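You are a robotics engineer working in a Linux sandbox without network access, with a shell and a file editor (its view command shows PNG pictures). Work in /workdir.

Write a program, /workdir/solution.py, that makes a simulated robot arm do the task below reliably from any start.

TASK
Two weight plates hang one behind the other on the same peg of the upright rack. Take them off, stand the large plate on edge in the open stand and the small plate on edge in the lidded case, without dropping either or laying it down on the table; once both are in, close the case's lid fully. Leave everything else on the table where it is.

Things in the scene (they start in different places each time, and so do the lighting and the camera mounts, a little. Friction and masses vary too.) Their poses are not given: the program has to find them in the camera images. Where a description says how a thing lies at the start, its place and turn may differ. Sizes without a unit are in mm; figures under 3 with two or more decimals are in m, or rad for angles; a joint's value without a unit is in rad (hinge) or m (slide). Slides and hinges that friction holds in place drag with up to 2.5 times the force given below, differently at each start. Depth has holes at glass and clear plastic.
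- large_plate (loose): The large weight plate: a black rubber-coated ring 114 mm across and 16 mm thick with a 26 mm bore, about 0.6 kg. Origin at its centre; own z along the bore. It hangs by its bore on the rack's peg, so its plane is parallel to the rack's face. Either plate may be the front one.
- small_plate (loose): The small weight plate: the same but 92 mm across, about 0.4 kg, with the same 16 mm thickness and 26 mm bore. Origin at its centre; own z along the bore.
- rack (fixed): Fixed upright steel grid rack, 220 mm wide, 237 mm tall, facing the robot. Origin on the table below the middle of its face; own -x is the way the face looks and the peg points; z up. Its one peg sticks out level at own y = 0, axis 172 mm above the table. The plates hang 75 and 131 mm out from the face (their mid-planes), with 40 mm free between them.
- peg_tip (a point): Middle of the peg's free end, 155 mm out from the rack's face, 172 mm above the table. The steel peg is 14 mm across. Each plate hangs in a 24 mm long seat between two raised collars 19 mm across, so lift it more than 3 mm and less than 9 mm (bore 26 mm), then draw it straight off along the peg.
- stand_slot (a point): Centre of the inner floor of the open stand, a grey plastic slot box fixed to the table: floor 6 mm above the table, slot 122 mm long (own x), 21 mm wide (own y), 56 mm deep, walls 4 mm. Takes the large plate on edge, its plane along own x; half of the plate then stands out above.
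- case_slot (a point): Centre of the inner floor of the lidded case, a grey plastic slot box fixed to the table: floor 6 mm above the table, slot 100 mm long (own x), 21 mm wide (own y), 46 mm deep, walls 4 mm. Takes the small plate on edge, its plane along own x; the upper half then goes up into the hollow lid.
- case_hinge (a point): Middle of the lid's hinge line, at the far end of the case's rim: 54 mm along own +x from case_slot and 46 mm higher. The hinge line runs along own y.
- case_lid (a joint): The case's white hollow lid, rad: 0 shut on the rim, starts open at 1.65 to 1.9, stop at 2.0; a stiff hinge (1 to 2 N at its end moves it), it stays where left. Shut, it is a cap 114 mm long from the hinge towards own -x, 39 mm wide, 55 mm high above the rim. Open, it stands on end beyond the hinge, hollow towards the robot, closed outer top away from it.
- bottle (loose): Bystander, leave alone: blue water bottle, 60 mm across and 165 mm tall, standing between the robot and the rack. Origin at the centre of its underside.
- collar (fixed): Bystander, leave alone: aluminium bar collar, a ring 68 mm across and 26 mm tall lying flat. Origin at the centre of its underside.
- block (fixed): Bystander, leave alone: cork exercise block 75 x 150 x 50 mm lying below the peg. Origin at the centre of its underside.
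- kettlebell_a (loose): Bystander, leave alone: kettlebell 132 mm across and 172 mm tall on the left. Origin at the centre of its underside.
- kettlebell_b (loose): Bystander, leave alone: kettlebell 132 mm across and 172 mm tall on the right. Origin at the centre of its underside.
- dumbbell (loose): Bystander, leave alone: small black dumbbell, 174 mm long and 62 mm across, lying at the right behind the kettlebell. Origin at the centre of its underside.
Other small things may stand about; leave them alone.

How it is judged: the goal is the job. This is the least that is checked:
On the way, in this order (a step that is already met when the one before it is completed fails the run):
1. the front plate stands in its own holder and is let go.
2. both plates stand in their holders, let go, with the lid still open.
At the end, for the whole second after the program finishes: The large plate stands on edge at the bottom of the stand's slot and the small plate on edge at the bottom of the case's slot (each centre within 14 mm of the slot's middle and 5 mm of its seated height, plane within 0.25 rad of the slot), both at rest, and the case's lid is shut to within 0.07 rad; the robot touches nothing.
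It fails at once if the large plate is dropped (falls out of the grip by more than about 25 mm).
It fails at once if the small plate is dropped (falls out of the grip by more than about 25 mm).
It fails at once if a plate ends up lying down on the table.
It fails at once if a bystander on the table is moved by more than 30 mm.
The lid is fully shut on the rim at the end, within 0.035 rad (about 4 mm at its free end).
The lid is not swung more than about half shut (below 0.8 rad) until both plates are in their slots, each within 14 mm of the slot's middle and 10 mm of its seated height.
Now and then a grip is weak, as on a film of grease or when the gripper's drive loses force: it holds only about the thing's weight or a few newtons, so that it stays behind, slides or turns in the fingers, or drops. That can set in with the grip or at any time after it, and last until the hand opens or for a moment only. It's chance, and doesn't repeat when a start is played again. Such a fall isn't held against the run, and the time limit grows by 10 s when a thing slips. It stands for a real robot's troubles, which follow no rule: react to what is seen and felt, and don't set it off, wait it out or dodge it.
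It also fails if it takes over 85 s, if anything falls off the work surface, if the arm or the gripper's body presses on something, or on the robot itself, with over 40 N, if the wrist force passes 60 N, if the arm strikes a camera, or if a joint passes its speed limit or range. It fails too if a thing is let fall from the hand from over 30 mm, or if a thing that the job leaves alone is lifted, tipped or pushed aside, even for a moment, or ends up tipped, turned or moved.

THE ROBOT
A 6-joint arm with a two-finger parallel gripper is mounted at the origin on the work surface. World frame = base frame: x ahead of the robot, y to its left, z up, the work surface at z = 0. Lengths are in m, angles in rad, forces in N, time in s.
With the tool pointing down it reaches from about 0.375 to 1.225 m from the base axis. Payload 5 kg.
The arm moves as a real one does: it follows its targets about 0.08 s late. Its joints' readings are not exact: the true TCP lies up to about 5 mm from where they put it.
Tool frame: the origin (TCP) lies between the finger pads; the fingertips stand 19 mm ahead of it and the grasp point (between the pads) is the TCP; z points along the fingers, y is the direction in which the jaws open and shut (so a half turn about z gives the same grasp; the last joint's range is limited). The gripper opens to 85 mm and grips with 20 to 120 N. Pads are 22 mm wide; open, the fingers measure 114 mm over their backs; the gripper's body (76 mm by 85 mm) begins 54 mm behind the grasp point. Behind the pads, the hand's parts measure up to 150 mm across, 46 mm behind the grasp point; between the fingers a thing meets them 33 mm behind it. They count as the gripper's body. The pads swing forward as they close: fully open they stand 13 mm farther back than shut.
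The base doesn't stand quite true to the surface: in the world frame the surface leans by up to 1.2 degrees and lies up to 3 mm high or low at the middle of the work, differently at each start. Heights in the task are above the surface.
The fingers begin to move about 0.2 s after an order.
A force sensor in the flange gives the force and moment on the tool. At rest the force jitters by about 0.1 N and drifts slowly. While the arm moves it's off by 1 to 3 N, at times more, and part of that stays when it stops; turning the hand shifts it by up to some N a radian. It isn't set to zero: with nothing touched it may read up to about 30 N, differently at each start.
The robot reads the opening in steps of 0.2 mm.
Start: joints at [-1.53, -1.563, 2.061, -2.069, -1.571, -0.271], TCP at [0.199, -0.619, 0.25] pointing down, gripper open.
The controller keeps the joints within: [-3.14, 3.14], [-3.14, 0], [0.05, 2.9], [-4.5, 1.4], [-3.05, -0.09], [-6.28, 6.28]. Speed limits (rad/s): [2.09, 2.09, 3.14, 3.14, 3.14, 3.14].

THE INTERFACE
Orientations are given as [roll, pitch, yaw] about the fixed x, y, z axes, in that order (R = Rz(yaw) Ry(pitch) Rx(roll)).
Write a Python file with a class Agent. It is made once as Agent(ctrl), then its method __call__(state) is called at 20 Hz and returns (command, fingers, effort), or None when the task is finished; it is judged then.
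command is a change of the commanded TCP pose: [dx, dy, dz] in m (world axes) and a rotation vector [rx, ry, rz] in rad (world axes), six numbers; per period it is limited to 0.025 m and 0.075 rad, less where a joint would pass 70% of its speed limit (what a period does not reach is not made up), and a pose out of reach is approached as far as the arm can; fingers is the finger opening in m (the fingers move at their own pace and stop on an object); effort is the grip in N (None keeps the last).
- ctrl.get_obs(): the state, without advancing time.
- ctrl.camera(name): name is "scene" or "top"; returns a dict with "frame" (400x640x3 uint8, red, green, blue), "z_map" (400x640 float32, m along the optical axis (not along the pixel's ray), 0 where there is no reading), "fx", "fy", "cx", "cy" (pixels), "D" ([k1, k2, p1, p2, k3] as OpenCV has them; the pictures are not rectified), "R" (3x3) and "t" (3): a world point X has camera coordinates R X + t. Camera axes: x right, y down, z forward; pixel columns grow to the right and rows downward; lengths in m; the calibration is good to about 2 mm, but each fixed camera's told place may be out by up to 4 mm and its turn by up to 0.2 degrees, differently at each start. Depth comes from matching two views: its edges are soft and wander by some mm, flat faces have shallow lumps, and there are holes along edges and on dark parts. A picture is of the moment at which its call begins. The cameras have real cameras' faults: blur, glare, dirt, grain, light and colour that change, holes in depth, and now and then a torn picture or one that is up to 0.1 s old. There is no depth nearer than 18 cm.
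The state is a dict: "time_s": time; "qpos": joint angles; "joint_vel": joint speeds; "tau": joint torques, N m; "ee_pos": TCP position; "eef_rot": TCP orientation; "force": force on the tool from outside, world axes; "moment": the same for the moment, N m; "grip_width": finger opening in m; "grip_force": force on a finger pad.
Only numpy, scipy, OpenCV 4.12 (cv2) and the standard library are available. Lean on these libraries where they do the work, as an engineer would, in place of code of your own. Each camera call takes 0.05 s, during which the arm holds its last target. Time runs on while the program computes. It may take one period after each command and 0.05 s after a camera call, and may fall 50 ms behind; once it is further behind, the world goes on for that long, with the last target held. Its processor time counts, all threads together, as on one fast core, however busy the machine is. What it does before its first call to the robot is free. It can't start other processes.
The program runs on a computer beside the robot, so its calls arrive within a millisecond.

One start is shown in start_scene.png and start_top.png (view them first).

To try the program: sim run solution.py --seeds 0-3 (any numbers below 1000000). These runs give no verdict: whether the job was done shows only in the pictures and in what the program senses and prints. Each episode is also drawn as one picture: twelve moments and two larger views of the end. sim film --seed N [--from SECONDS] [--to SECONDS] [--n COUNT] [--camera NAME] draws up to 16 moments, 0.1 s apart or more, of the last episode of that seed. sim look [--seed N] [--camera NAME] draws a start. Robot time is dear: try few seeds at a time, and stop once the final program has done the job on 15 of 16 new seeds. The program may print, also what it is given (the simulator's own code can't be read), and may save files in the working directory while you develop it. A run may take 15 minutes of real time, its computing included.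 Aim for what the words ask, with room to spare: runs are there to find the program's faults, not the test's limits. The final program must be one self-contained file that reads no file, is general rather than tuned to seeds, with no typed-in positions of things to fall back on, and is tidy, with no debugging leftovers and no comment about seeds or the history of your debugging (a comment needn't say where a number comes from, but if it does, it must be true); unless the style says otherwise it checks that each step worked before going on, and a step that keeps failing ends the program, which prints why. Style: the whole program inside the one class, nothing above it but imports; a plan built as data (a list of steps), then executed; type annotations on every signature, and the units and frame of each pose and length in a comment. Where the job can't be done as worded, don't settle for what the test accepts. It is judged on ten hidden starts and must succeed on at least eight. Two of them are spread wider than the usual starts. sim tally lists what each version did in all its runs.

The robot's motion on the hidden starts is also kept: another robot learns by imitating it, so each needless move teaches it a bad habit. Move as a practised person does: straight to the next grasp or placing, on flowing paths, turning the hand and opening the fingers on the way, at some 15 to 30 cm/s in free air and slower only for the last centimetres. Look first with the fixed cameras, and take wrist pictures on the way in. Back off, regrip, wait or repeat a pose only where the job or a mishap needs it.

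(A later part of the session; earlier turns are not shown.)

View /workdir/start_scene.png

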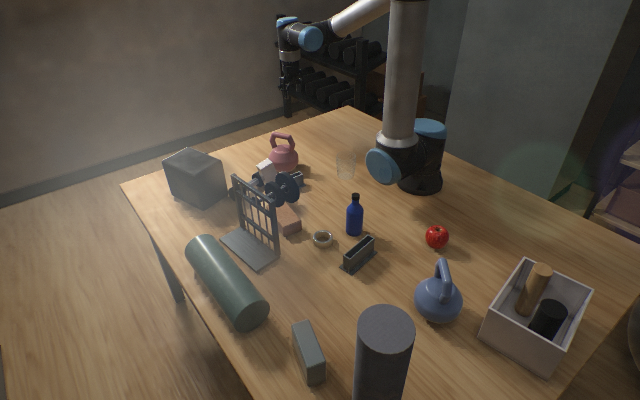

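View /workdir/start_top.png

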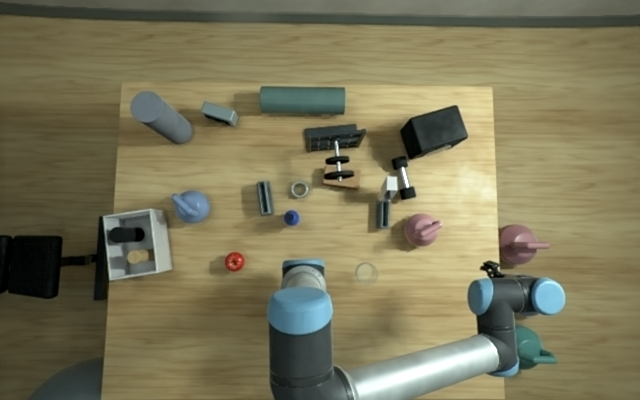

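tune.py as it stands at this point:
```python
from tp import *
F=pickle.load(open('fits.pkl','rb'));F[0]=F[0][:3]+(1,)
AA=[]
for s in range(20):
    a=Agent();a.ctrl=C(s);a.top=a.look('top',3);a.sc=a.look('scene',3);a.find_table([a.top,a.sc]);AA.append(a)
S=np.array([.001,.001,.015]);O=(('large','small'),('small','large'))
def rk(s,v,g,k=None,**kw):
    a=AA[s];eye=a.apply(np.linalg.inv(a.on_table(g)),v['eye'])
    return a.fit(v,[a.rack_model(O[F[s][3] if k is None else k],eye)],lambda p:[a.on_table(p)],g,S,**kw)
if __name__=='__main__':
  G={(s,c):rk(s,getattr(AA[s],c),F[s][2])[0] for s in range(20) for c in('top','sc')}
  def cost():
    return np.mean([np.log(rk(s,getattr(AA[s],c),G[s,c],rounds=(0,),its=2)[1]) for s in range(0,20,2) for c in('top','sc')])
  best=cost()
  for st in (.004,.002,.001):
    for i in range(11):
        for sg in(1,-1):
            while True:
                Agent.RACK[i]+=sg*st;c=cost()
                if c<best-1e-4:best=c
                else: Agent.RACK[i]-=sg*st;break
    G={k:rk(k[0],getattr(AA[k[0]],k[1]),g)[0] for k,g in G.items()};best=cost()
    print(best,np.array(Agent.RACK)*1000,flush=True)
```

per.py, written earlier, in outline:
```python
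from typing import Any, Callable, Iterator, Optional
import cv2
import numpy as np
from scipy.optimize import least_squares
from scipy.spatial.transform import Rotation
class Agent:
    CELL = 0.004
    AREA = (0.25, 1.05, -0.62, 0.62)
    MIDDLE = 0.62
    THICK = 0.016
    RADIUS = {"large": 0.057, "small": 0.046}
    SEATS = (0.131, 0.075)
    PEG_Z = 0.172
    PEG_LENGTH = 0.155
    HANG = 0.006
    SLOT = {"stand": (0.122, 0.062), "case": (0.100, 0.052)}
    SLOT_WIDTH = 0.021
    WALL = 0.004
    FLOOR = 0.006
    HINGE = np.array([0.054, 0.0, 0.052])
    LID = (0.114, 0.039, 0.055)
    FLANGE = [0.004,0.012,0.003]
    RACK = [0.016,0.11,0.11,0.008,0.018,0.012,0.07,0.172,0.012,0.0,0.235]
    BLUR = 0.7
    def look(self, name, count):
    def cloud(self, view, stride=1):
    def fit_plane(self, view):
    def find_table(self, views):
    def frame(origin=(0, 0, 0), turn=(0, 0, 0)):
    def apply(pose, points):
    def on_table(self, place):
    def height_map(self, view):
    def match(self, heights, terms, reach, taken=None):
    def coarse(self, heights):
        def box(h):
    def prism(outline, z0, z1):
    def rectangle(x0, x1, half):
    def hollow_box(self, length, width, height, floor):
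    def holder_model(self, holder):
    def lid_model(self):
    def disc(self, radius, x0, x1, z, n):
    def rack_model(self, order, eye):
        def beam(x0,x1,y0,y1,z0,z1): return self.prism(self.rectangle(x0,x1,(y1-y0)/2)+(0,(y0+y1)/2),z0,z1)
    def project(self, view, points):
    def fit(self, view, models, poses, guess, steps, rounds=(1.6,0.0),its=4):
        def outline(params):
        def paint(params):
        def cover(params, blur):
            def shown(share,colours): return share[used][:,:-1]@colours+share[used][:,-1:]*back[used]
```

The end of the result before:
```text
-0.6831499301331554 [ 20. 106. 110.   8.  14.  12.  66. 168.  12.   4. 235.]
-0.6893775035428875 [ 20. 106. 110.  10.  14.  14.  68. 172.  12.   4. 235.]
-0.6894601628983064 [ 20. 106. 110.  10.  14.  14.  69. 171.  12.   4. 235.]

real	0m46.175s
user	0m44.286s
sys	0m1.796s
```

```bash
cd /workdir; sed -i 's/RACK = .*/RACK = [0.020,0.106,0.11,0.010,0.014,0.014,0.069,0.171,0.012,0.004,0.235]/' per.py; cat > cmp.py <<'E'
from tune import *
rows=[]
for s,a in enumerate(AA):
    r=[rk(s,v,F[s][2]) for v in(a.top,a.sc)]
    T=[]
    w=[rk(s,v,r[i][0],1-F[s][3],rounds=(0,),its=1)[1]/r[i][1] for i,v in enumerate((a.top,a.sc))]
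    st=[a.fit(v,[a.holder_model('stand')],lambda p:[a.on_table(p)],F[s][0],S) for v in(a.top,a.sc)]
    ca=[a.fit(v,[a.holder_model('case'),a.lid_model()],lambda p:[a.on_table(p),a.lid_pose(a.on_table(p),p[3])],F[s][1],np.r_[S,.015]) for v in(a.top,a.sc)]
    H=a.height_map(a.top); g=np.argwhere(H>.17);P=np.c_[g*a.CELL+a.AREA[::2],H[H>.17]];P=a.apply(np.linalg.inv(a.frame((*r[0][0][:2],0),(0,0,r[0][0][2]))),P)
    o=[]
    for x in a.SEATS:
        q=P[(abs(P[:,0]+x)<.014)&(abs(P[:,1])<.07)];o.append((np.maximum(q[:,2]-.17,0).sum(),np.percentile(q[:,2],85),len(q)))
    np.set_printoptions(precision=1,formatter={'float':'{:6.1f}'.format})
    print(f'{s:2}',*[f'{(x[1][0]-x[0][0])*1000} {x[0][1]:.2f} {x[1][1]:.2f}' for x in (r,st,ca)],F[s][3],'%.2f %.2f'%tuple(w),'| %.2f %.3f %.2f'%(o[0][0]/o[1][0],o[0][1]-o[1][1],o[0][2]/o[1][2]))
E
export OPENBLAS_NUM_THREADS=1; python3 cmp.py
```

```text
 0 [   1.4    3.8   70.5] 0.38 0.65 [ -12.9   -4.9  -16.9] 0.30 0.32 [ -12.6   -6.6    3.1   -8.3] 0.17 0.31 1 1.01 1.02 | 0.43 -0.010 0.62
 1 [   6.7   -4.8  -19.5] 0.45 0.51 [   7.5   -4.8    4.0] 0.26 0.31 [   9.3   -5.9   10.4   -2.3] 0.19 0.32 1 1.17 1.16 | 0.54 -0.009 0.72
 2 [  -5.4    8.0   -6.8] 0.37 0.67 [  -5.9    5.3   14.3] 0.29 0.30 [  -3.6    8.5   28.1   43.4] 0.16 0.44 1 1.28 1.03 | 0.47 -0.009 0.65
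 3 [   0.9    3.9    1.0] 0.43 0.58 [   0.4    1.5   19.3] 0.24 0.30 [  -0.8    1.0   15.7   17.8] 0.22 0.33 1 1.17 1.11 | 0.37 -0.014 0.63
 4 [  -4.0   -4.3   -1.9] 0.49 0.58 [  -7.6  -13.3    4.5] 0.39 0.36 [  -8.7   -6.6   15.1   19.1] 0.27 0.17 0 1.13 1.18 | 1.69 0.012 1.12
 5 [   2.0   -6.9    4.9] 0.43 0.59 [   6.0  -11.8 -115.1] 0.38 0.77 [  -0.6   -5.6    5.4    5.9] 0.14 0.20 1 1.18 1.03 | 0.61 -0.011 0.83
 6 [   3.4    3.1   -2.7] 0.49 0.49 [   6.2   -0.7    6.3] 0.38 0.31 [   8.6   -0.1   29.8  -22.5] 0.14 0.25 1 1.10 1.14 | 0.50 -0.008 0.68
 7 [ -10.6   -0.1    0.1] 0.42 0.56 [ -12.6   -1.4   23.5] 0.25 0.52 [  -9.2    0.7    4.9    2.0] 0.22 0.16 0 1.20 1.04 | 2.09 0.016 1.42
 8 [   4.3    4.5    7.8] 0.39 0.51 [   7.1    1.2    9.2] 0.25 0.28 [   8.4    3.8   12.0  -20.8] 0.14 0.43 1 1.12 1.17 | 0.48 -0.011 0.66
 9 [  -3.8    4.4  -19.8] 0.41 0.66 [  -1.0    8.8   15.1] 0.32 0.42 [  -5.3    3.9   14.8    3.2] 0.18 0.20 1 1.26 1.06 | 0.69 -0.006 0.78
10 [   1.6    6.5   -3.8] 0.53 0.56 [   2.5    3.5   15.6] 0.30 0.30 [  -0.9    4.5    4.6   -5.2] 0.17 0.29 1 1.05 1.20 | 0.48 -0.010 0.67
11 [   4.6    1.8   -8.8] 0.42 0.67 [   7.6   -0.4    6.5] 0.41 0.33 [   4.3   -0.8    8.0   31.4] 0.19 0.36 1 1.16 1.03 | 0.56 -0.009 0.75
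12 [  -0.4   -3.0   -0.9] 0.41 0.60 [  -2.3   -4.2   14.4] 0.28 0.44 [  -0.1   -2.9   -2.2    0.5] 0.13 0.23 0 1.33 1.17 | 1.94 0.012 1.40
13 [ -11.7   -3.5    1.2] 0.37 0.62 [  -8.3   -2.7   17.0] 0.35 0.33 [  -8.6   -0.3    9.5   -7.8] 0.17 0.27 0 1.33 1.07 | 1.79 0.012 1.30
14 [   2.3    0.9   -0.3] 0.42 0.66 [   4.1    3.8    7.0] 0.38 0.61 [   3.1   -0.6    2.0   11.1] 0.19 0.20 1 1.19 1.08 | 0.49 -0.010 0.64
15 [   0.5    3.1   10.9] 0.46 0.61 [   5.0    2.2    3.2] 0.35 0.41 [   5.3    2.0   31.2  -34.1] 0.14 0.50 0 1.22 1.09 | 1.77 0.007 1.38
16 [   7.5   11.3   -7.2] 0.50 0.53 [   5.1   -6.0 -293.5] 0.32 0.64 [   9.0    7.1   15.1   -6.9] 0.16 0.16 0 1.17 1.07 | 1.60 0.011 1.18
17 [   6.3   -3.6   -5.4] 0.40 0.53 [   7.4   -6.9   21.1] 0.19 0.43 [   7.0   -7.9   13.5    2.1] 0.13 0.22 0 1.28 1.11 | 1.48 0.014 1.12
18 [  -2.3   -3.6    7.9] 0.43 0.67 [  -3.1   -2.5  -54.1] 0.39 0.48 [  -3.5   -1.6   -2.2   28.6] 0.20 0.21 0 1.24 1.02 | 1.81 0.010 1.34
19 [  -6.0   -1.2   -9.2] 0.44 0.57 [ -10.2   -4.1   25.2] 0.22 0.41 [  -9.6   -2.4    1.8    3.7] 0.19 0.16 0 1.17 1.13 | 1.86 0.009 1.53
```

```bash
cd /workdir; mkdir -p logs; cat > exp_tail.py <<'E'

    def __init__(self, ctrl):
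        self.ctrl=ctrl; self.gen=self.main(); self.log=[]; self.tag=''; self.info={}
    def __call__(self, st):
        self.st=st
        try: c=next(self.gen)
        except StopIteration: c=None
        if c is None:
            import pickle
            pickle.dump((self.log,self.info),open('/workdir/logs/%s.pkl'%self.key,'wb')); print(self.key)
        else: self.log.append((self.tag,st,self.q.copy(),self.open,self.effort))
        return c
    def world(self,q):
        return self.table@self.frame(q[:3],(0,0,q[3]))@self.frame(turn=(np.pi,0,0))
    def tick(self,q):
        self.q=np.array(q,float);W=self.world(self.q)
        c=np.r_[W[:3,3]-self.W[:3,3],Rotation.from_matrix(W[:3,:3]@self.W[:3,:3].T).as_rotvec()];self.W=W
        yield c,self.open,self.effort
    def wait(self,t):
        for _ in range(round(t/.05)): yield from self.tick(self.q)
    def go(self,q,v=.2):
        a=self.q.copy();T=max(np.linalg.norm(q[:3]-a[:3])/v*1.5,abs(q[3]-a[3])*1.5,.3);n=int(T/.05)+1
        for i in range(1,n+1):
            s=i/n;yield from self.tick(a+(q-a)*s*s*(3-2*s))
    def F(self): return self.table[:3,:3].T@self.st['force']
    def probe(self,d,dist,lim=5,v=.01):
        yield from self.wait(.3);f0=self.F();a=self.q.copy()
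        for i in range(int(dist/v/.05)):
            yield from self.tick(self.q+np.r_[d,0]*v*.05)
            if (f0-self.F())@d>lim: break
        m=(self.apply(np.linalg.inv(self.table),self.st['ee_pos'])-a[:3])@d
        yield from self.wait(.3)
        return m
    def main(self):
        self.key='%08d'%abs(self.st['force'][0]*1e6);a=self
        top=a.look('top',3);sc=a.look('scene',3);a.find_table([top,sc]);H=a.height_map(top)
        r,c,st=a.coarse(H);S=np.array([.001,.001,.015])
        g=np.argwhere(H>.17);P=np.c_[g*a.CELL+a.AREA[::2],H[H>.17]];P=a.apply(np.linalg.inv(a.frame((*r[0][:2],0),(0,0,r[0][2]))),P)
        o=[(P[(abs(P[:,0]+x)<.016)&(abs(P[:,1])<.07),2]-.17).sum() for x in a.SEATS]
        order=('large','small') if o[0]>o[1] else ('small','large')
        fit={'rack':[r[0]],'stand':[st[0]],'case':[np.r_[c[0],1.78]]}
        for v in (top,sc):
            g=fit['rack'][-1];fit['rack'].append(a.fit(v,[a.rack_model(order,a.apply(np.linalg.inv(a.on_table(g)),v['eye']))],lambda p:[a.on_table(p)],g,S,rounds=(2.5,1.2,0))[0])
            fit['stand'].append(a.fit(v,[a.holder_model('stand')],lambda p:[a.on_table(p)],fit['stand'][-1],S)[0])
            fit['case'].append(a.fit(v,[a.holder_model('case'),a.lid_model()],lambda p:[a.on_table(p),a.lid_pose(a.on_table(p),p[3])],fit['case'][-1],np.r_[S,.015])[0])
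        off=np.median([f[2][:2]-f[1][:2] for f in fit.values()],axis=0)*.4
        self.info.update(fit=fit,table=self.table,off=off,order=order);np.set_printoptions(precision=4,suppress=True);print(order,off)
        self.W=np.eye(4);self.W[:3,:3]=Rotation.from_euler('xyz',self.st['eef_rot']).as_matrix();self.W[:3,3]=self.st['ee_pos']
        self.q=np.r_[self.apply(np.linalg.inv(self.table),self.st['ee_pos']),self.st['eef_rot'][2]];self.open=.04;self.effort=20
        rk=fit['rack'][1];ax=np.array([np.cos(rk[2]),np.sin(rk[2]),0]);up=np.array([0,0,1.,0])
        for plate,seat in zip(order,self.SEATS):
            R=self.RADIUS[plate];zt=.166+.0155+.006+.019 if plate=='small' else .209
            g=np.r_[rk[:2]+off-ax[:2]*seat,zt,rk[2]-np.pi/2];self.open=.04;self.effort=20
            self.tag='go';yield from self.go(np.r_[self.q[:2],.3,self.q[3]]);yield from self.go(np.r_[g[:2],.3,g[3]],.3);yield from self.go(g,.1)
            self.tag='still';yield from self.wait(.8)
            self.tag='close';self.open=0;yield from self.wait(1.0)
            self.tag='hard';self.effort=80;yield from self.wait(.6)
            self.tag='lift';yield from self.go(self.q+.006*up,.02);yield from self.wait(.8)
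            g=self.q.copy();lat=np.array([-ax[1],ax[0],0])
            self.tag='probe';m=[]
            for d in (lat,-lat,up[:3],-up[:3]):
                m.append((yield from self.probe(d,.009)));yield from self.go(g)
            print('peg probe',np.array(m))
            self.tag='draw';yield from self.go(self.q-np.r_[ax,0]*(.175-seat),.06);yield from self.wait(.4)
            h='stand' if plate=='large' else 'case';p=fit[h][1];yaw=p[2]+np.round((self.q[3]-p[2])/np.pi)*np.pi
            zs=.006+R+zt-.166;rim=zs+self.SLOT[h][1]-.006
            self.tag='carry';yield from self.go(self.q+.09*up);yield from self.go(np.r_[p[:2]+off,self.q[2],yaw]);yield from self.go(np.r_[p[:2]+off,rim+.012,yaw])
            ex=np.array([np.cos(p[2]),np.sin(p[2]),0]);ey=np.array([-ex[1],ex[0],0]);g=self.q.copy()
            for k in (0,.004,-.004,.008,-.008):
                self.tag='down';yield from self.go(g+k*np.r_[ey,0]);m=yield from self.probe(-up[:3],.025,v=.02);print('try',k,m)
                if m>.021:break
                yield from self.go(np.r_[self.q[:2],g[2:]])
            else: return
            g=self.q.copy();self.tag='probey';m=[]
            for d in (ey,-ey):
                m.append((yield from self.probe(d,.007,3)));yield from self.go(g)
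            dy=k+(m[0]-m[1])/2;yield from self.go(g+np.r_[ey,0]*(m[0]-m[1])/2);g=self.q.copy();print('y',m)
            self.tag='probex';m=[]
            for d in (ex,-ex):
                m.append((yield from self.probe(d,.035,3,.02)));yield from self.go(g)
            dx=(m[0]-m[1])/2;yield from self.go(g+np.r_[ex,0]*dx);print('x',m)
            self.tag='seat';g=self.q.copy();m=yield from self.probe(-up[:3],.06,5,.02)
            print(h,'err mm',np.array([dx,dy,g[2]-m-zs])*1000);self.info[h]=(dx,dy,g[2]-m-zs)
            self.tag='open';self.open=.032;yield from self.wait(.8)
            yield from self.go(self.q+.1*up)
E
cat per.py exp_tail.py > exp.py; time sim run exp.py --seeds 2-4 | tee log
```

```text
seed 2: ran (71.22 s, 0.82 s of it while the program computed)
  peaks (forces smoothed over 0.04 s; joint_speed as a share of its limit): {'wrist_N': 54.41, 'joint_speed': 0.27}
  printed:
    ('small', 'large') [-0.0022  0.0033]
    peg probe [0.0063 0.0065 0.0068 0.0056]
    try 0 0.023867103273401857
    y [np.float64(0.00389896946530961), np.float64(0.0018235205941360825)]
    x [np.float64(0.01336657356601656), np.float64(0.02147454861144735)]
    case err mm [-4.054   1.0377 -0.2351]
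    peg probe [0.0042 0.0044 0.0069 0.0036]
    try 0 0.024060106664927305
    y [np.float64(0.0005115371298103047), np.float64(0.005727202263847835)]
    x [np.float64(0.020103402388525326), np.float64(0.031722319192552126)]
    stand err mm [-5.8095 -2.6078 -0.9755]
    00294294
seed 3: stopped at 18.32 s: the force at the wrist passed 60 N (18.32 s, 0.82 s of it while the program computed)
  peaks (forces smoothed over 0.04 s; joint_speed as a share of its limit): {'wrist_N': 62.5, 'joint_speed': 0.31}
  printed:
    ('small', 'large') [0.0002 0.0006]
    peg probe [0.0077 0.0077 0.0075 0.0077]
seed 4: ran (75.06 s, 0.86 s of it while the program computed)
  peaks (forces smoothed over 0.04 s; joint_speed as a share of its limit): {'wrist_N': 50.04, 'joint_speed': 0.42}
  printed:
    ('large', 'small') [-0.003  -0.0028]
    peg probe [0.0066 0.0066 0.0068 0.0056]
    try 0 0.012907764808781697
    try 0.004 0.023987269863949834
    y [np.float64(0.0033701052936985017), np.float64(0.002479112530662661)]
    x [np.float64(0.023292336235709005), np.float64(0.025774287726548092)]
    stand err mm [-1.241   4.4455 -0.5087]
    peg probe [0.0066 0.0066 0.0068 0.0056]
    try 0 0.023980069522274994
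    y [np.float64(0.004661634027589024), np.float64(0.0007109129306794261)]
    x [np.float64(0.010022836777821986), np.float64(0.025615051108414274)]
    case err mm [-7.7961  1.9754 -0.6451]
    08857709
seed 2 drawn, picture: /workdir/pics/film_23_2.png
seed 3 drawn, picture: /workdir/pics/film_23_3.png
seed 4 drawn, picture: /workdir/pics/film_23_4.png
3 run

real	1m6.514s
user	0m0.027s
sys	0m0.006s
```

```bash
cd /workdir; cat > show.py <<'E'
import pickle,sys,numpy as np
from per import Agent
L,I=pickle.load(open(f'logs/{sys.argv[1]}.pkl','rb'));t0,t1=map(float,sys.argv[2:4]);k=int(sys.argv[4]) if len(sys.argv)>4 else 1
Ti=np.linalg.inv(I['table']);f0=None
for tag,st,q,o,e in L[::k]:
    if t0<=st['time_s']<=t1:
        R=Agent.frame(turn=(0,0,q[3]))[:3,:3].T@Ti[:3,:3]
        w=np.r_[st['force'],st['moment']]
        if f0 is None:f0=w
        w=w-f0;p=Agent.apply(Ti,st['ee_pos'])
        print('%5.2f %-7s'%(st['time_s'],tag),'q %6.1f %6.1f %6.1f %5.2f'%(*q[:3]*1000,q[3]),'| lag %5.1f %5.1f %5.1f'%tuple((p-q[:3])*1000),'| F %6.2f %6.2f %6.2f'%tuple(R@w[:3]),'M %6.3f %6.3f %6.3f'%tuple(R@w[3:]),'w %.1f g %.0f'%(st['grip_width']*1000,st['grip_force']))
E
python3 show.py 00294294 0 7.5 4;  python3 show.py 00294294 7 13.5
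```

View /workdir/pics/film_23_3.png

```text
 0.00 go      q  200.3 -614.7  264.4 -1.26 | lag   0.0   0.0  -2.8 | F   0.00   0.00   0.00 M  0.000  0.000  0.000 w 85.5 g 0
 1.32 go      q  200.3 -614.7  297.2 -1.26 | lag  -0.1   0.2 -20.3 | F   1.51  -1.22  -1.43 M -0.017 -0.042 -0.000 w 85.5 g 0
 1.52 go      q  202.5 -611.4  300.0 -1.26 | lag  -1.9  -3.4   0.4 | F   0.54  -0.03   0.19 M -0.068 -0.071  0.004 w 59.0 g 0
 1.72 go      q  211.7 -597.6  300.0 -1.27 | lag  -6.2  -9.3   0.0 | F   1.02  -0.72  -1.04 M -0.069 -0.079  0.002 w 40.0 g 0
 1.92 go      q  227.1 -574.3  300.0 -1.28 | lag  -9.8 -14.8  -0.0 | F   0.76  -1.71   1.33 M -0.072 -0.063  0.008 w 40.0 g 0
 2.12 go      q  247.9 -543.1  300.0 -1.30 | lag -12.9 -19.5   0.0 | F  -0.13  -0.35  -1.01 M -0.055 -0.059  0.000 w 40.0 g 0
 2.32 go      q  273.1 -505.2  300.0 -1.31 | lag -15.3 -23.2   0.0 | F   0.39   0.06  -0.58 M -0.048 -0.064  0.005 w 40.0 g 0
 2.52 go      q  301.6 -462.3  300.0 -1.34 | lag -17.2 -26.1   0.0 | F   0.98  -0.51   0.86 M -0.036 -0.060  0.003 w 40.0 g 0
 2.72 go      q  332.5 -415.7  300.0 -1.36 | lag -18.6 -28.1   0.0 | F  -0.64  -0.77  -1.85 M -0.042 -0.053  0.007 w 40.0 g 0
 2.92 go      q  364.9 -367.0  300.0 -1.38 | lag -19.3 -29.3   0.1 | F  -0.81  -1.12  -0.21 M -0.020 -0.051  0.007 w 40.0 g 0
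 3.12 go      q  397.8 -317.5  300.0 -1.41 | lag -19.5 -29.6   0.0 | F  -0.01   0.17  -0.12 M -0.022 -0.047  0.007 w 40.0 g 0
 3.32 go      q  430.2 -268.7  300.0 -1.43 | lag -19.1 -29.0   0.0 | F   2.12   0.50   0.06 M -0.009 -0.043  0.011 w 40.0 g 0
 3.52 go      q  461.1 -222.1  300.0 -1.46 | lag -18.2 -27.5   0.0 | F  -1.06   1.23   1.12 M  0.003 -0.038  0.010 w 40.0 g 0
 3.72 go      q  489.6 -179.2  300.0 -1.48 | lag -16.6 -25.2   0.0 | F   1.75  -0.46   0.98 M  0.019 -0.040  0.014 w 40.0 g 0
 3.92 go      q  514.8 -141.4  300.0 -1.50 | lag -14.5 -22.0   0.0 | F  -0.62  -0.05   0.66 M  0.016 -0.035  0.017 w 40.0 g 0
 4.12 go      q  535.6 -110.1  300.0 -1.51 | lag -11.9 -17.9   0.0 | F   1.31  -1.02   0.84 M  0.021 -0.030  0.012 w 40.0 g 0
 4.32 go      q  551.0  -86.8  300.0 -1.52 | lag  -8.6 -13.0   0.0 | F   0.25   0.21   0.37 M  0.024 -0.020  0.010 w 40.0 g 0
 4.52 go      q  560.2  -73.0  300.0 -1.53 | lag  -4.8  -7.2   0.1 | F   0.01  -1.32   1.27 M  0.027 -0.012  0.013 w 40.0 g 0
 4.72 go      q  562.4  -69.7  299.7 -1.53 | lag  -0.6  -0.9   0.3 | F   0.82   0.36   0.66 M  0.035 -0.004  0.018 w 40.0 g 0
 4.92 go      q  562.4  -69.7  292.6 -1.53 | lag   0.1  -0.0   5.2 | F   1.12  -0.30   0.15 M -0.010 -0.067  0.011 w 40.0 g 0
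 5.12 go      q  562.4  -69.7  278.6 -1.53 | lag   0.1  -0.0   9.0 | F   1.44  -0.38  -0.21 M -0.011 -0.071  0.015 w 40.0 g 0
 5.32 go      q  562.4  -69.7  260.5 -1.53 | lag   0.0  -0.0  11.1 | F   0.22  -0.01  -0.84 M -0.008 -0.069  0.009 w 40.0 g 0
 5.52 go      q  562.4  -69.7  241.3 -1.53 | lag   0.0  -0.0  11.4 | F   0.77  -1.78   0.69 M -0.010 -0.069  0.011 w 40.0 g 0
 5.72 go      q  562.4  -69.7  223.9 -1.53 | lag  -0.0   0.0  10.0 | F   1.21   0.38   0.68 M -0.012 -0.070  0.020 w 40.0 g 0
 5.92 go      q  562.4  -69.7  211.3 -1.53 | lag  -0.0   0.0   6.8 | F   1.44  -0.79   0.14 M -0.015 -0.068  0.009 w 40.0 g 0
 6.12 go      q  562.4  -69.7  206.5 -1.53 | lag  -0.1   0.0   1.8 | F   0.54  -0.51  -0.35 M -0.015 -0.065  0.011 w 40.0 g 0
 6.32 still   q  562.4  -69.7  206.5 -1.53 | lag  -0.0   0.0  -0.1 | F   0.78  -0.19   0.16 M -0.012 -0.075  0.016 w 40.0 g 0
 6.52 still   q  562.4  -69.7  206.5 -1.53 | lag   0.0  -0.0   0.0 | F   0.70  -0.36   0.15 M -0.002 -0.062  0.018 w 40.0 g 0
 6.72 still   q  562.4  -69.7  206.5 -1.53 | lag  -0.0   0.0   0.0 | F   0.66  -0.03   0.19 M -0.015 -0.071  0.018 w 40.0 g 0
 6.92 still   q  562.4  -69.7  206.5 -1.53 | lag  -0.0  -0.0  -0.0 | F   0.69  -0.01   0.24 M -0.007 -0.072  0.006 w 40.0 g 0
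 7.12 close   q  562.4  -69.7  206.5 -1.53 | lag  -0.0  -0.0   0.0 | F   0.77  -0.14   0.16 M -0.008 -0.068  0.015 w 40.0 g 0
 7.32 close   q  562.4  -69.7  206.5 -1.53 | lag  -0.1  -0.0   0.0 | F   1.17  -5.50   3.80 M -1.356 -0.138  0.009 w 19.3 g 2
 7.02 close   q  562.4  -69.7  206.5 -1.53 | lag  -0.0  -0.0   0.0 | F   0.00   0.00   0.00 M  0.000  0.000  0.000 w 40.0 g 0
 7.07 close   q  562.4  -69.7  206.5 -1.53 | lag  -0.0  -0.0   0.0 | F   0.09   0.02  -0.14 M -0.006 -0.004  0.005 w 40.0 g 0
 7.12 close   q  562.4  -69.7  206.5 -1.53 | lag  -0.0  -0.0   0.0 | F   0.02  -0.05  -0.16 M -0.006 -0.000  0.003 w 40.0 g 0
 7.17 close   q  562.4  -69.7  206.5 -1.53 | lag  -0.0  -0.0   0.0 | F  -0.02  -0.03  -0.30 M -0.008 -0.005  0.004 w 40.0 g 0
 7.22 close   q  562.4  -69.7  206.5 -1.53 | lag   0.0  -0.0   0.0 | F  -0.13   0.04  -0.29 M -0.005  0.003 -0.001 w 34.1 g 0
 7.27 close   q  562.4  -69.7  206.5 -1.53 | lag   0.0  -0.0   0.0 | F  -0.09  -0.05  -0.21 M -0.006 -0.005 -0.000 w 26.7 g 0
 7.32 close   q  562.4  -69.7  206.5 -1.53 | lag  -0.1  -0.0   0.0 | F   0.41  -5.41   3.49 M -1.355 -0.070 -0.003 w 19.3 g 2
 7.37 close   q  562.4  -69.7  206.5 -1.53 | lag   0.1  -0.1   0.1 | F  -0.23  -0.95   1.50 M -0.271  0.035  0.000 w 15.4 g 23
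 7.42 close   q  562.4  -69.7  206.5 -1.53 | lag   0.1  -0.1   0.1 | F  -0.21  -0.57   1.57 M -0.203  0.005  0.002 w 15.4 g 23
 7.47 close   q  562.4  -69.7  206.5 -1.53 | lag   0.1  -0.0   0.1 | F  -0.27  -0.79   1.77 M -0.203  0.007 -0.005 w 15.4 g 23
 7.52 close   q  562.4  -69.7  206.5 -1.53 | lag   0.1  -0.0   0.1 | F  -0.24  -0.76   1.65 M -0.201  0.007 -0.003 w 15.4 g 23
 7.57 close   q  562.4  -69.7  206.5 -1.53 | lag   0.1  -0.0   0.1 | F  -0.33  -0.81   1.80 M -0.203  0.002 -0.000 w 15.4 g 23
 7.62 close   q  562.4  -69.7  206.5 -1.53 | lag   0.1  -0.0   0.1 | F  -0.14  -0.68   1.62 M -0.200  0.003 -0.003 w 15.4 g 23
 7.67 close   q  562.4  -69.7  206.5 -1.53 | lag   0.1  -0.0   0.1 | F  -0.34  -0.75   1.81 M -0.198  0.001 -0.007 w 15.4 g 23
 7.72 close   q  562.4  -69.7  206.5 -1.53 | lag   0.1  -0.0   0.1 | F  -0.35  -0.65   1.63 M -0.200  0.004 -0.003 w 15.4 g 23
 7.77 close   q  562.4  -69.7  206.5 -1.53 | lag   0.1  -0.0   0.1 | F  -0.28  -0.68   1.64 M -0.202  0.005  0.002 w 15.4 g 23
 7.82 close   q  562.4  -69.7  206.5 -1.53 | lag   0.1  -0.0   0.1 | F  -0.31  -0.58   1.80 M -0.197  0.005 -0.006 w 15.4 g 23
 7.87 close   q  562.4  -69.7  206.5 -1.53 | lag   0.1  -0.0   0.1 | F  -0.39  -0.87   1.73 M -0.203  0.006  0.000 w 15.4 g 23
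 7.92 close   q  562.4  -69.7  206.5 -1.53 | lag   0.1  -0.0   0.1 | F  -0.21  -0.91   1.81 M -0.199  0.007 -0.001 w 15.4 g 23
 7.97 hard    q  562.4  -69.7  206.5 -1.53 | lag   0.1  -0.0   0.1 | F  -0.28  -0.62   1.78 M -0.196  0.005 -0.006 w 15.4 g 23
 8.02 hard    q  562.4  -69.7  206.5 -1.53 | lag   0.2  -0.1   0.3 | F   0.20   1.56   1.90 M  0.516 -0.104  0.005 w 14.2 g 78
 8.07 hard    q  562.4  -69.7  206.5 -1.53 | lag   0.3  -0.1   0.3 | F  -0.12   1.46   1.83 M  0.463 -0.081 -0.008 w 14.2 g 78
 8.12 hard    q  562.4  -69.7  206.5 -1.53 | lag   0.3  -0.1   0.3 | F  -0.15   1.41   1.87 M  0.456 -0.074 -0.001 w 14.2 g 78
 8.17 hard    q  562.4  -69.7  206.5 -1.53 | lag   0.3  -0.1   0.3 | F   0.09   1.51   1.87 M  0.446 -0.071 -0.001 w 14.2 g 78
 8.22 hard    q  562.4  -69.7  206.5 -1.53 | lag   0.3  -0.1   0.3 | F   0.05   1.44   1.92 M  0.448 -0.070  0.008 w 14.2 g 78
 8.27 hard    q  562.4  -69.7  206.5 -1.53 | lag   0.3  -0.1   0.3 | F  -0.19   1.40   1.93 M  0.446 -0.062 -0.006 w 14.2 g 78
 8.32 hard    q  562.4  -69.7  206.5 -1.53 | lag   0.3  -0.1   0.3 | F   0.01   1.49   1.91 M  0.448 -0.081  0.003 w 14.2 g 78
 8.37 hard    q  562.4  -69.7  206.5 -1.53 | lag   0.3  -0.1   0.3 | F  -0.12   1.38   1.96 M  0.445 -0.072 -0.004 w 14.2 g 78
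 8.42 hard    q  562.4  -69.7  206.5 -1.53 | lag   0.3  -0.1   0.3 | F  -0.02   1.39   1.89 M  0.440 -0.069 -0.001 w 14.2 g 78
 8.47 hard    q  562.4  -69.7  206.5 -1.53 | lag   0.3  -0.1   0.3 | F  -0.06   1.53   1.95 M  0.449 -0.071 -0.009 w 14.2 g 78
 8.52 hard    q  562.4  -69.7  206.5 -1.53 | lag   0.3  -0.1   0.3 | F   0.08   1.53   1.89 M  0.441 -0.070  0.006 w 14.2 g 78
 8.57 lift    q  562.4  -69.7  206.7 -1.53 | lag   0.3  -0.1   0.1 | F   0.05   1.54   1.94 M  0.435 -0.068 -0.001 w 14.2 g 78
 8.62 lift    q  562.4  -69.7  207.1 -1.53 | lag   0.3  -0.1  -0.3 | F   0.24   1.57   1.30 M  0.518 -0.099 -0.002 w 14.2 g 78
 8.67 lift    q  562.4  -69.7  207.8 -1.53 | lag   0.2  -0.1  -0.9 | F   0.33   1.69  -0.71 M  0.480 -0.160 -0.001 w 14.2 g 78
 8.72 lift    q  562.4  -69.7  208.6 -1.53 | lag   0.0  -0.0  -1.6 | F   0.00   0.30  -3.84 M  0.051 -0.035 -0.000 w 14.2 g 78
 8.77 lift    q  562.4  -69.7  209.5 -1.53 | lag  -0.2   0.1  -2.2 | F  -0.09  -0.24  -4.61 M -0.017  0.011 -0.003 w 14.2 g 78
 8.82 lift    q  562.4  -69.7  210.4 -1.53 | lag  -0.3   0.1  -2.4 | F   0.31   0.15  -4.16 M -0.014  0.007  0.002 w 14.2 g 78
 8.87 lift    q  562.4  -69.7  211.2 -1.53 | lag  -0.3   0.1  -2.4 | F  -0.13  -0.06  -3.71 M -0.012 -0.000  0.001 w 14.2 g 78
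 8.92 lift    q  562.4  -69.7  211.9 -1.53 | lag  -0.2   0.1  -2.2 | F  -0.05  -0.16  -4.24 M -0.003 -0.001 -0.001 w 14.2 g 78
 8.97 lift    q  562.4  -69.7  212.3 -1.53 | lag  -0.2   0.1  -1.8 | F  -0.08  -0.17  -4.42 M  0.002  0.001 -0.004 w 14.2 g 78
 9.02 lift    q  562.4  -69.7  212.5 -1.53 | lag  -0.2   0.1  -1.2 | F  -0.05  -0.40  -3.98 M -0.004 -0.001  0.004 w 14.2 g 78
 9.07 lift    q  562.4  -69.7  212.5 -1.53 | lag  -0.2   0.1  -0.7 | F   0.19  -0.06  -4.02 M -0.002  0.004 -0.001 w 14.2 g 78
 9.12 lift    q  562.4  -69.7  212.5 -1.53 | lag  -0.2   0.1  -0.4 | F  -0.23  -0.07  -3.70 M  0.003 -0.004 -0.004 w 14.2 g 78
 9.17 lift    q  562.4  -69.7  212.5 -1.53 | lag  -0.2   0.1  -0.3 | F  -0.07  -0.20  -4.19 M  0.003 -0.008  0.007 w 14.2 g 78
 9.22 lift    q  562.4  -69.7  212.5 -1.53 | lag  -0.2   0.1  -0.3 | F  -0.19  -0.14  -4.36 M -0.004 -0.006  0.003 w 14.2 g 78
 9.27 lift    q  562.4  -69.7  212.5 -1.53 | lag  -0.2   0.1  -0.3 | F  -0.11  -0.18  -4.12 M -0.003 -0.001 -0.004 w 14.2 g 78
 9.32 lift    q  562.4  -69.7  212.5 -1.53 | lag  -0.2   0.1  -0.3 | F  -0.08  -0.31  -4.25 M -0.006 -0.005 -0.001 w 14.2 g 78
 9.37 lift    q  562.4  -69.7  212.5 -1.53 | lag  -0.2   0.1  -0.3 | F  -0.24  -0.23  -4.38 M  0.001 -0.010 -0.003 w 14.2 g 78
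 9.42 lift    q  562.4  -69.7  212.5 -1.53 | lag  -0.2   0.1  -0.3 | F  -0.02  -0.36  -4.28 M -0.003  0.001 -0.000 w 14.2 g 78
 9.47 lift    q  562.4  -69.7  212.5 -1.53 | lag  -0.2   0.1  -0.3 | F  -0.17  -0.22  -4.24 M  0.004  0.000  0.002 w 14.2 g 78
 9.52 lift    q  562.4  -69.7  212.5 -1.53 | lag  -0.2   0.1  -0.3 | F  -0.18  -0.27  -4.01 M -0.001 -0.003  0.004 w 14.2 g 78
 9.57 lift    q  562.4  -69.7  212.5 -1.53 | lag  -0.2   0.1  -0.3 | F  -0.27  -0.07  -4.10 M -0.002 -0.007  0.005 w 14.2 g 78
 9.62 lift    q  562.4  -69.7  212.5 -1.53 | lag  -0.2   0.1  -0.3 | F  -0.13  -0.17  -4.27 M -0.004 -0.001 -0.001 w 14.2 g 78
 9.67 lift    q  562.4  -69.7  212.5 -1.53 | lag  -0.2   0.1  -0.3 | F  -0.26  -0.20  -4.21 M -0.007 -0.001  0.006 w 14.2 g 78
 9.72 lift    q  562.4  -69.7  212.5 -1.53 | lag  -0.2   0.1  -0.3 | F  -0.11  -0.02  -3.97 M -0.006  0.000  0.001 w 14.2 g 78
 9.77 lift    q  562.4  -69.7  212.5 -1.53 | lag  -0.2   0.1  -0.3 | F  -0.21   0.01  -4.20 M -0.003  0.005 -0.002 w 14.2 g 78
 9.82 lift    q  562.4  -69.7  212.5 -1.53 | lag  -0.2   0.1  -0.3 | F  -0.24  -0.27  -4.48 M  0.001 -0.003 -0.002 w 14.2 g 78
 9.87 probe   q  562.4  -69.7  212.5 -1.53 | lag  -0.2   0.1  -0.3 | F  -0.15  -0.20  -4.20 M -0.000 -0.005 -0.004 w 14.2 g 78
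 9.92 probe   q  562.4  -69.7  212.5 -1.53 | lag  -0.2   0.1  -0.3 | F   0.07  -0.16  -4.20 M -0.000  0.006  0.003 w 14.2 g 78
 9.97 probe   q  562.4  -69.7  212.5 -1.53 | lag  -0.2   0.1  -0.3 | F  -0.07  -0.24  -4.22 M  0.000 -0.005 -0.004 w 14.2 g 78
10.02 probe   q  562.4  -69.7  212.5 -1.53 | lag  -0.2   0.1  -0.3 | F  -0.02  -0.16  -4.38 M  0.002  0.002  0.005 w 14.2 g 78
10.07 probe   q  562.4  -69.7  212.5 -1.53 | lag  -0.2   0.1  -0.3 | F   0.06  -0.28  -4.24 M -0.001 -0.005 -0.004 w 14.2 g 78
10.12 probe   q  562.4  -69.7  212.5 -1.53 | lag  -0.2   0.1  -0.3 | F  -0.04  -0.11  -4.27 M -0.000 -0.003 -0.002 w 14.2 g 78
10.17 probe   q  562.4  -69.2  212.5 -1.53 | lag  -0.2  -0.4  -0.3 | F  -0.18  -0.25  -4.11 M -0.006 -0.005  0.008 w 14.2 g 78
10.22 probe   q  562.4  -68.7  212.5 -1.53 | lag  -0.2  -0.8  -0.3 | F   0.15  -0.20  -4.11 M  0.009 -0.042  0.001 w 14.2 g 78
10.27 probe   q  562.3  -68.2  212.5 -1.53 | lag  -0.2  -1.0  -0.3 | F   0.40  -0.12  -4.19 M  0.000 -0.026 -0.004 w 14.2 g 78
10.32 probe   q  562.3  -67.7  212.5 -1.53 | lag  -0.2  -1.1  -0.3 | F   0.07  -0.01  -4.63 M -0.004 -0.007 -0.007 w 14.2 g 78
10.37 probe   q  562.3  -67.2  212.5 -1.53 | lag  -0.2  -1.1  -0.3 | F   0.13  -0.29  -4.09 M -0.001 -0.003  0.007 w 14.2 g 78
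10.42 probe   q  562.3  -66.7  212.5 -1.53 | lag  -0.2  -1.1  -0.3 | F   0.02  -0.51  -3.96 M -0.007  0.001  0.003 w 14.2 g 78
10.47 probe   q  562.3  -66.2  212.5 -1.53 | lag  -0.2  -1.1  -0.3 | F   0.04  -0.41  -4.19 M  0.002 -0.002  0.002 w 14.2 g 78
10.52 probe   q  562.2  -65.7  212.5 -1.53 | lag  -0.2  -1.1  -0.3 | F  -0.06  -0.09  -4.42 M  0.004 -0.001  0.010 w 14.2 g 78
10.57 probe   q  562.2  -65.2  212.5 -1.53 | lag  -0.2  -1.1  -0.3 | F   0.06  -0.25  -4.43 M  0.003 -0.002  0.009 w 14.2 g 78
10.62 probe   q  562.2  -64.7  212.5 -1.53 | lag  -0.2  -1.1  -0.3 | F   0.11  -0.14  -4.28 M -0.003 -0.003 -0.002 w 14.2 g 78
10.67 probe   q  562.2  -64.2  212.5 -1.53 | lag  -0.2  -1.1  -0.3 | F  -0.07   0.03  -4.48 M -0.004 -0.001 -0.003 w 14.2 g 78
10.72 probe   q  562.2  -63.7  212.5 -1.53 | lag  -0.2  -1.1  -0.3 | F  -0.42   0.14  -4.14 M -0.010 -0.012  0.002 w 14.2 g 78
10.77 probe   q  562.1  -63.2  212.5 -1.53 | lag  -0.2  -1.1  -0.3 | F   0.17   0.01  -4.16 M -0.004 -0.004  0.004 w 14.2 g 78
10.82 probe   q  562.1  -62.7  212.5 -1.53 | lag  -0.2  -1.1  -0.3 | F   0.40  -0.00  -3.94 M -0.010 -0.002  0.005 w 14.2 g 78
10.87 probe   q  562.1  -62.7  212.5 -1.53 | lag  -0.2  -0.7  -0.3 | F   5.85   0.16  -6.69 M  0.144 -1.693  0.011 w 14.2 g 78
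10.92 probe   q  562.1  -62.7  212.5 -1.53 | lag  -0.2  -0.5  -0.3 | F   9.51   0.79  -8.51 M  0.325 -2.828  0.025 w 14.2 g 78
10.97 probe   q  562.1  -62.7  212.5 -1.53 | lag  -0.2  -0.4  -0.3 | F   9.95   0.81  -9.00 M  0.344 -3.007  0.028 w 14.2 g 78
11.02 probe   q  562.1  -62.7  212.5 -1.53 | lag  -0.2  -0.4  -0.3 | F  10.04   0.70  -8.77 M  0.311 -2.962  0.026 w 14.2 g 78
11.07 probe   q  562.1  -62.7  212.5 -1.53 | lag  -0.2  -0.4  -0.3 | F   9.92   0.67  -8.63 M  0.302 -2.912  0.026 w 14.2 g 78
11.12 probe   q  562.1  -62.7  212.5 -1.53 | lag  -0.2  -0.4  -0.3 | F   9.70   0.71  -8.61 M  0.295 -2.895  0.034 w 14.2 g 78
11.17 probe   q  562.1  -63.2  212.5 -1.53 | lag  -0.3   0.1  -0.3 | F   9.74   0.69  -8.55 M  0.288 -2.883  0.024 w 14.2 g 78
11.22 probe   q  562.2  -64.5  212.5 -1.53 | lag  -0.3   1.3  -0.3 | F   8.58   0.65  -8.02 M  0.263 -2.627  0.025 w 14.2 g 78
11.27 probe   q  562.3  -66.2  212.5 -1.53 | lag  -0.4   2.7  -0.3 | F   3.97   0.20  -5.77 M  0.090 -1.193  0.010 w 14.2 g 78
11.32 probe   q  562.3  -67.9  212.5 -1.53 | lag  -0.4   3.7  -0.3 | F  -0.54  -0.52  -3.89 M -0.003  0.110  0.011 w 14.2 g 79
11.37 probe   q  562.4  -69.2  212.5 -1.53 | lag  -0.4   3.7  -0.3 | F   0.42  -0.35  -4.22 M  0.000  0.029 -0.003 w 14.2 g 79
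11.42 probe   q  562.4  -69.7  212.5 -1.53 | lag  -0.3   2.6  -0.3 | F  -0.10   0.25  -3.71 M -0.003 -0.039 -0.008 w 14.2 g 79
11.47 probe   q  562.4  -69.7  212.5 -1.53 | lag  -0.3   1.2  -0.3 | F   0.43  -0.19  -4.05 M -0.003 -0.091 -0.001 w 14.2 g 79
11.52 probe   q  562.4  -69.7  212.5 -1.53 | lag  -0.2   0.4  -0.3 | F   0.47  -0.05  -4.33 M  0.000 -0.085 -0.009 w 14.2 g 79
11.57 probe   q  562.4  -69.7  212.5 -1.53 | lag  -0.2   0.1  -0.3 | F   0.16  -0.39  -4.25 M -0.003 -0.031  0.003 w 14.2 g 79
11.62 probe   q  562.4  -69.7  212.5 -1.53 | lag  -0.2   0.1  -0.3 | F  -0.24  -0.21  -4.23 M -0.001 -0.004  0.000 w 14.2 g 79
11.67 probe   q  562.4  -69.7  212.5 -1.53 | lag  -0.2   0.1  -0.3 | F  -0.10  -0.30  -4.13 M  0.001 -0.003  0.001 w 14.2 g 79
11.72 probe   q  562.4  -69.7  212.5 -1.53 | lag  -0.2   0.1  -0.3 | F  -0.15  -0.20  -4.05 M -0.007  0.002  0.007 w 14.2 g 79
11.77 probe   q  562.4  -70.2  212.5 -1.53 | lag  -0.3   0.6  -0.3 | F  -0.27  -0.36  -4.09 M -0.005 -0.001 -0.003 w 14.2 g 79
11.82 probe   q  562.4  -70.7  212.5 -1.53 | lag  -0.3   1.1  -0.3 | F  -0.30  -0.22  -3.94 M -0.005  0.050  0.000 w 14.2 g 79
11.87 probe   q  562.4  -71.2  212.5 -1.53 | lag  -0.3   1.3  -0.3 | F  -0.15   0.02  -4.11 M -0.004  0.017  0.002 w 14.2 g 79
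11.92 probe   q  562.5  -71.7  212.5 -1.53 | lag  -0.3   1.3  -0.3 | F  -0.39  -0.33  -3.84 M -0.011  0.002 -0.004 w 14.2 g 79
11.97 probe   q  562.5  -72.2  212.5 -1.53 | lag  -0.3   1.3  -0.3 | F  -0.45  -0.22  -3.73 M -0.000  0.004  0.004 w 14.2 g 79
12.02 probe   q  562.5  -72.7  212.5 -1.53 | lag  -0.3   1.3  -0.3 | F  -0.21  -0.31  -4.11 M -0.008 -0.006  0.000 w 14.2 g 79
12.07 probe   q  562.5  -73.2  212.5 -1.53 | lag  -0.3   1.3  -0.3 | F  -0.16   0.02  -4.16 M -0.003 -0.006 -0.005 w 14.2 g 79
12.12 probe   q  562.5  -73.7  212.5 -1.53 | lag  -0.3   1.3  -0.3 | F  -0.24   0.02  -4.45 M  0.004 -0.006 -0.004 w 14.2 g 79
12.17 probe   q  562.6  -74.2  212.5 -1.53 | lag  -0.3   1.3  -0.3 | F  -0.74   0.04  -4.68 M -0.004 -0.005 -0.004 w 14.2 g 79
12.22 probe   q  562.6  -74.7  212.5 -1.53 | lag  -0.3   1.3  -0.3 | F  -0.10   0.26  -3.97 M -0.001  0.001  0.001 w 14.2 g 79
12.27 probe   q  562.6  -75.2  212.5 -1.53 | lag  -0.3   1.3  -0.3 | F   0.09   0.15  -3.92 M -0.001 -0.002  0.001 w 14.2 g 79
12.32 probe   q  562.6  -75.7  212.5 -1.53 | lag  -0.3   1.3  -0.3 | F  -0.23  -0.11  -3.98 M  0.001 -0.008  0.004 w 14.2 g 79
12.37 probe   q  562.6  -76.2  212.5 -1.53 | lag  -0.3   1.3  -0.3 | F  -0.48  -0.28  -4.17 M -0.002 -0.008 -0.003 w 14.2 g 79
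12.42 probe   q  562.7  -76.7  212.5 -1.53 | lag  -0.3   1.3  -0.3 | F  -0.44  -0.11  -3.86 M  0.002  0.001  0.002 w 14.2 g 79
12.47 probe   q  562.7  -77.2  212.5 -1.53 | lag  -0.3   1.3  -0.3 | F  -0.61  -0.27  -4.01 M -0.010  0.310 -0.003 w 14.2 g 79
12.52 probe   q  562.7  -77.2  212.5 -1.53 | lag  -0.3   1.0  -0.4 | F  -5.40   0.52  -3.72 M  0.166  1.739 -0.011 w 14.2 g 79
12.57 probe   q  562.7  -77.2  212.5 -1.53 | lag  -0.3   0.7  -0.4 | F  -8.76   0.75  -2.95 M  0.219  2.719 -0.014 w 14.2 g 79
12.62 probe   q  562.7  -77.2  212.5 -1.53 | lag  -0.3   0.7  -0.5 | F  -9.50   0.70  -2.32 M  0.217  2.912 -0.014 w 14.2 g 79
12.67 probe   q  562.7  -77.2  212.5 -1.53 | lag  -0.3   0.7  -0.5 | F  -9.32   0.36  -2.58 M  0.221  2.889 -0.016 w 14.2 g 79
12.72 probe   q  562.7  -77.2  212.5 -1.53 | lag  -0.3   0.7  -0.5 | F  -9.32   0.55  -2.47 M  0.232  2.839 -0.018 w 14.2 g 79
12.77 probe   q  562.7  -77.2  212.5 -1.53 | lag  -0.3   0.7  -0.5 | F  -9.27   0.59  -2.51 M  0.236  2.822 -0.013 w 14.2 g 79
12.82 probe   q  562.7  -76.7  212.5 -1.53 | lag  -0.3   0.1  -0.5 | F  -9.15   0.48  -2.57 M  0.235  2.819 -0.013 w 14.2 g 79
12.87 probe   q  562.6  -75.3  212.5 -1.53 | lag  -0.2  -1.2  -0.5 | F  -8.67   0.42  -2.24 M  0.201  2.573 -0.017 w 14.2 g 79
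12.92 probe   q  562.5  -73.5  212.5 -1.53 | lag  -0.1  -2.7  -0.4 | F  -4.01  -0.27  -2.88 M  0.087  1.230  0.001 w 14.2 g 79
12.97 probe   q  562.5  -71.7  212.5 -1.53 | lag  -0.1  -3.8  -0.3 | F   0.87   0.02  -3.95 M  0.002 -0.133 -0.007 w 14.2 g 79
13.02 probe   q  562.4  -70.3  212.5 -1.53 | lag  -0.1  -3.7  -0.3 | F   0.10  -0.17  -3.95 M  0.004 -0.040  0.004 w 14.2 g 79
13.07 probe   q  562.4  -69.7  212.5 -1.53 | lag  -0.1  -2.6  -0.3 | F  -0.28   0.02  -4.42 M -0.003  0.034  0.005 w 14.2 g 79
13.12 probe   q  562.4  -69.7  212.5 -1.53 | lag  -0.2  -1.1  -0.3 | F  -0.55   0.03  -3.98 M -0.008  0.100 -0.000 w 14.2 g 79
13.17 probe   q  562.4  -69.7  212.5 -1.53 | lag  -0.2  -0.2  -0.3 | F  -0.39  -0.11  -3.74 M -0.014  0.094  0.000 w 14.2 g 79
13.22 probe   q  562.4  -69.7  212.5 -1.53 | lag  -0.3   0.1  -0.3 | F   0.03  -0.38  -4.15 M  0.001  0.034  0.004 w 14.2 g 79
13.27 probe   q  562.4  -69.7  212.5 -1.53 | lag  -0.2   0.1  -0.3 | F   0.01  -0.35  -4.05 M  0.003  0.003  0.007 w 14.2 g 79
13.32 probe   q  562.4  -69.7  212.5 -1.53 | lag  -0.2   0.1  -0.3 | F   0.10  -0.30  -3.98 M  0.001  0.003  0.005 w 14.2 g 79
13.37 probe   q  562.4  -69.7  212.5 -1.53 | lag  -0.2   0.1  -0.3 | F   0.11  -0.49  -3.98 M -0.001  0.006  0.005 w 14.2 g 79
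13.42 probe   q  562.4  -69.7  213.0 -1.53 | lag  -0.2   0.1  -0.8 | F   0.22  -0.53  -3.99 M  0.000  0.000  0.011 w 14.2 g 79
13.47 probe   q  562.4  -69.7  213.5 -1.53 | lag  -0.2   0.1  -1.3 | F   0.12  -0.47  -4.20 M  0.003 -0.007  0.011 w 14.2 g 79
```

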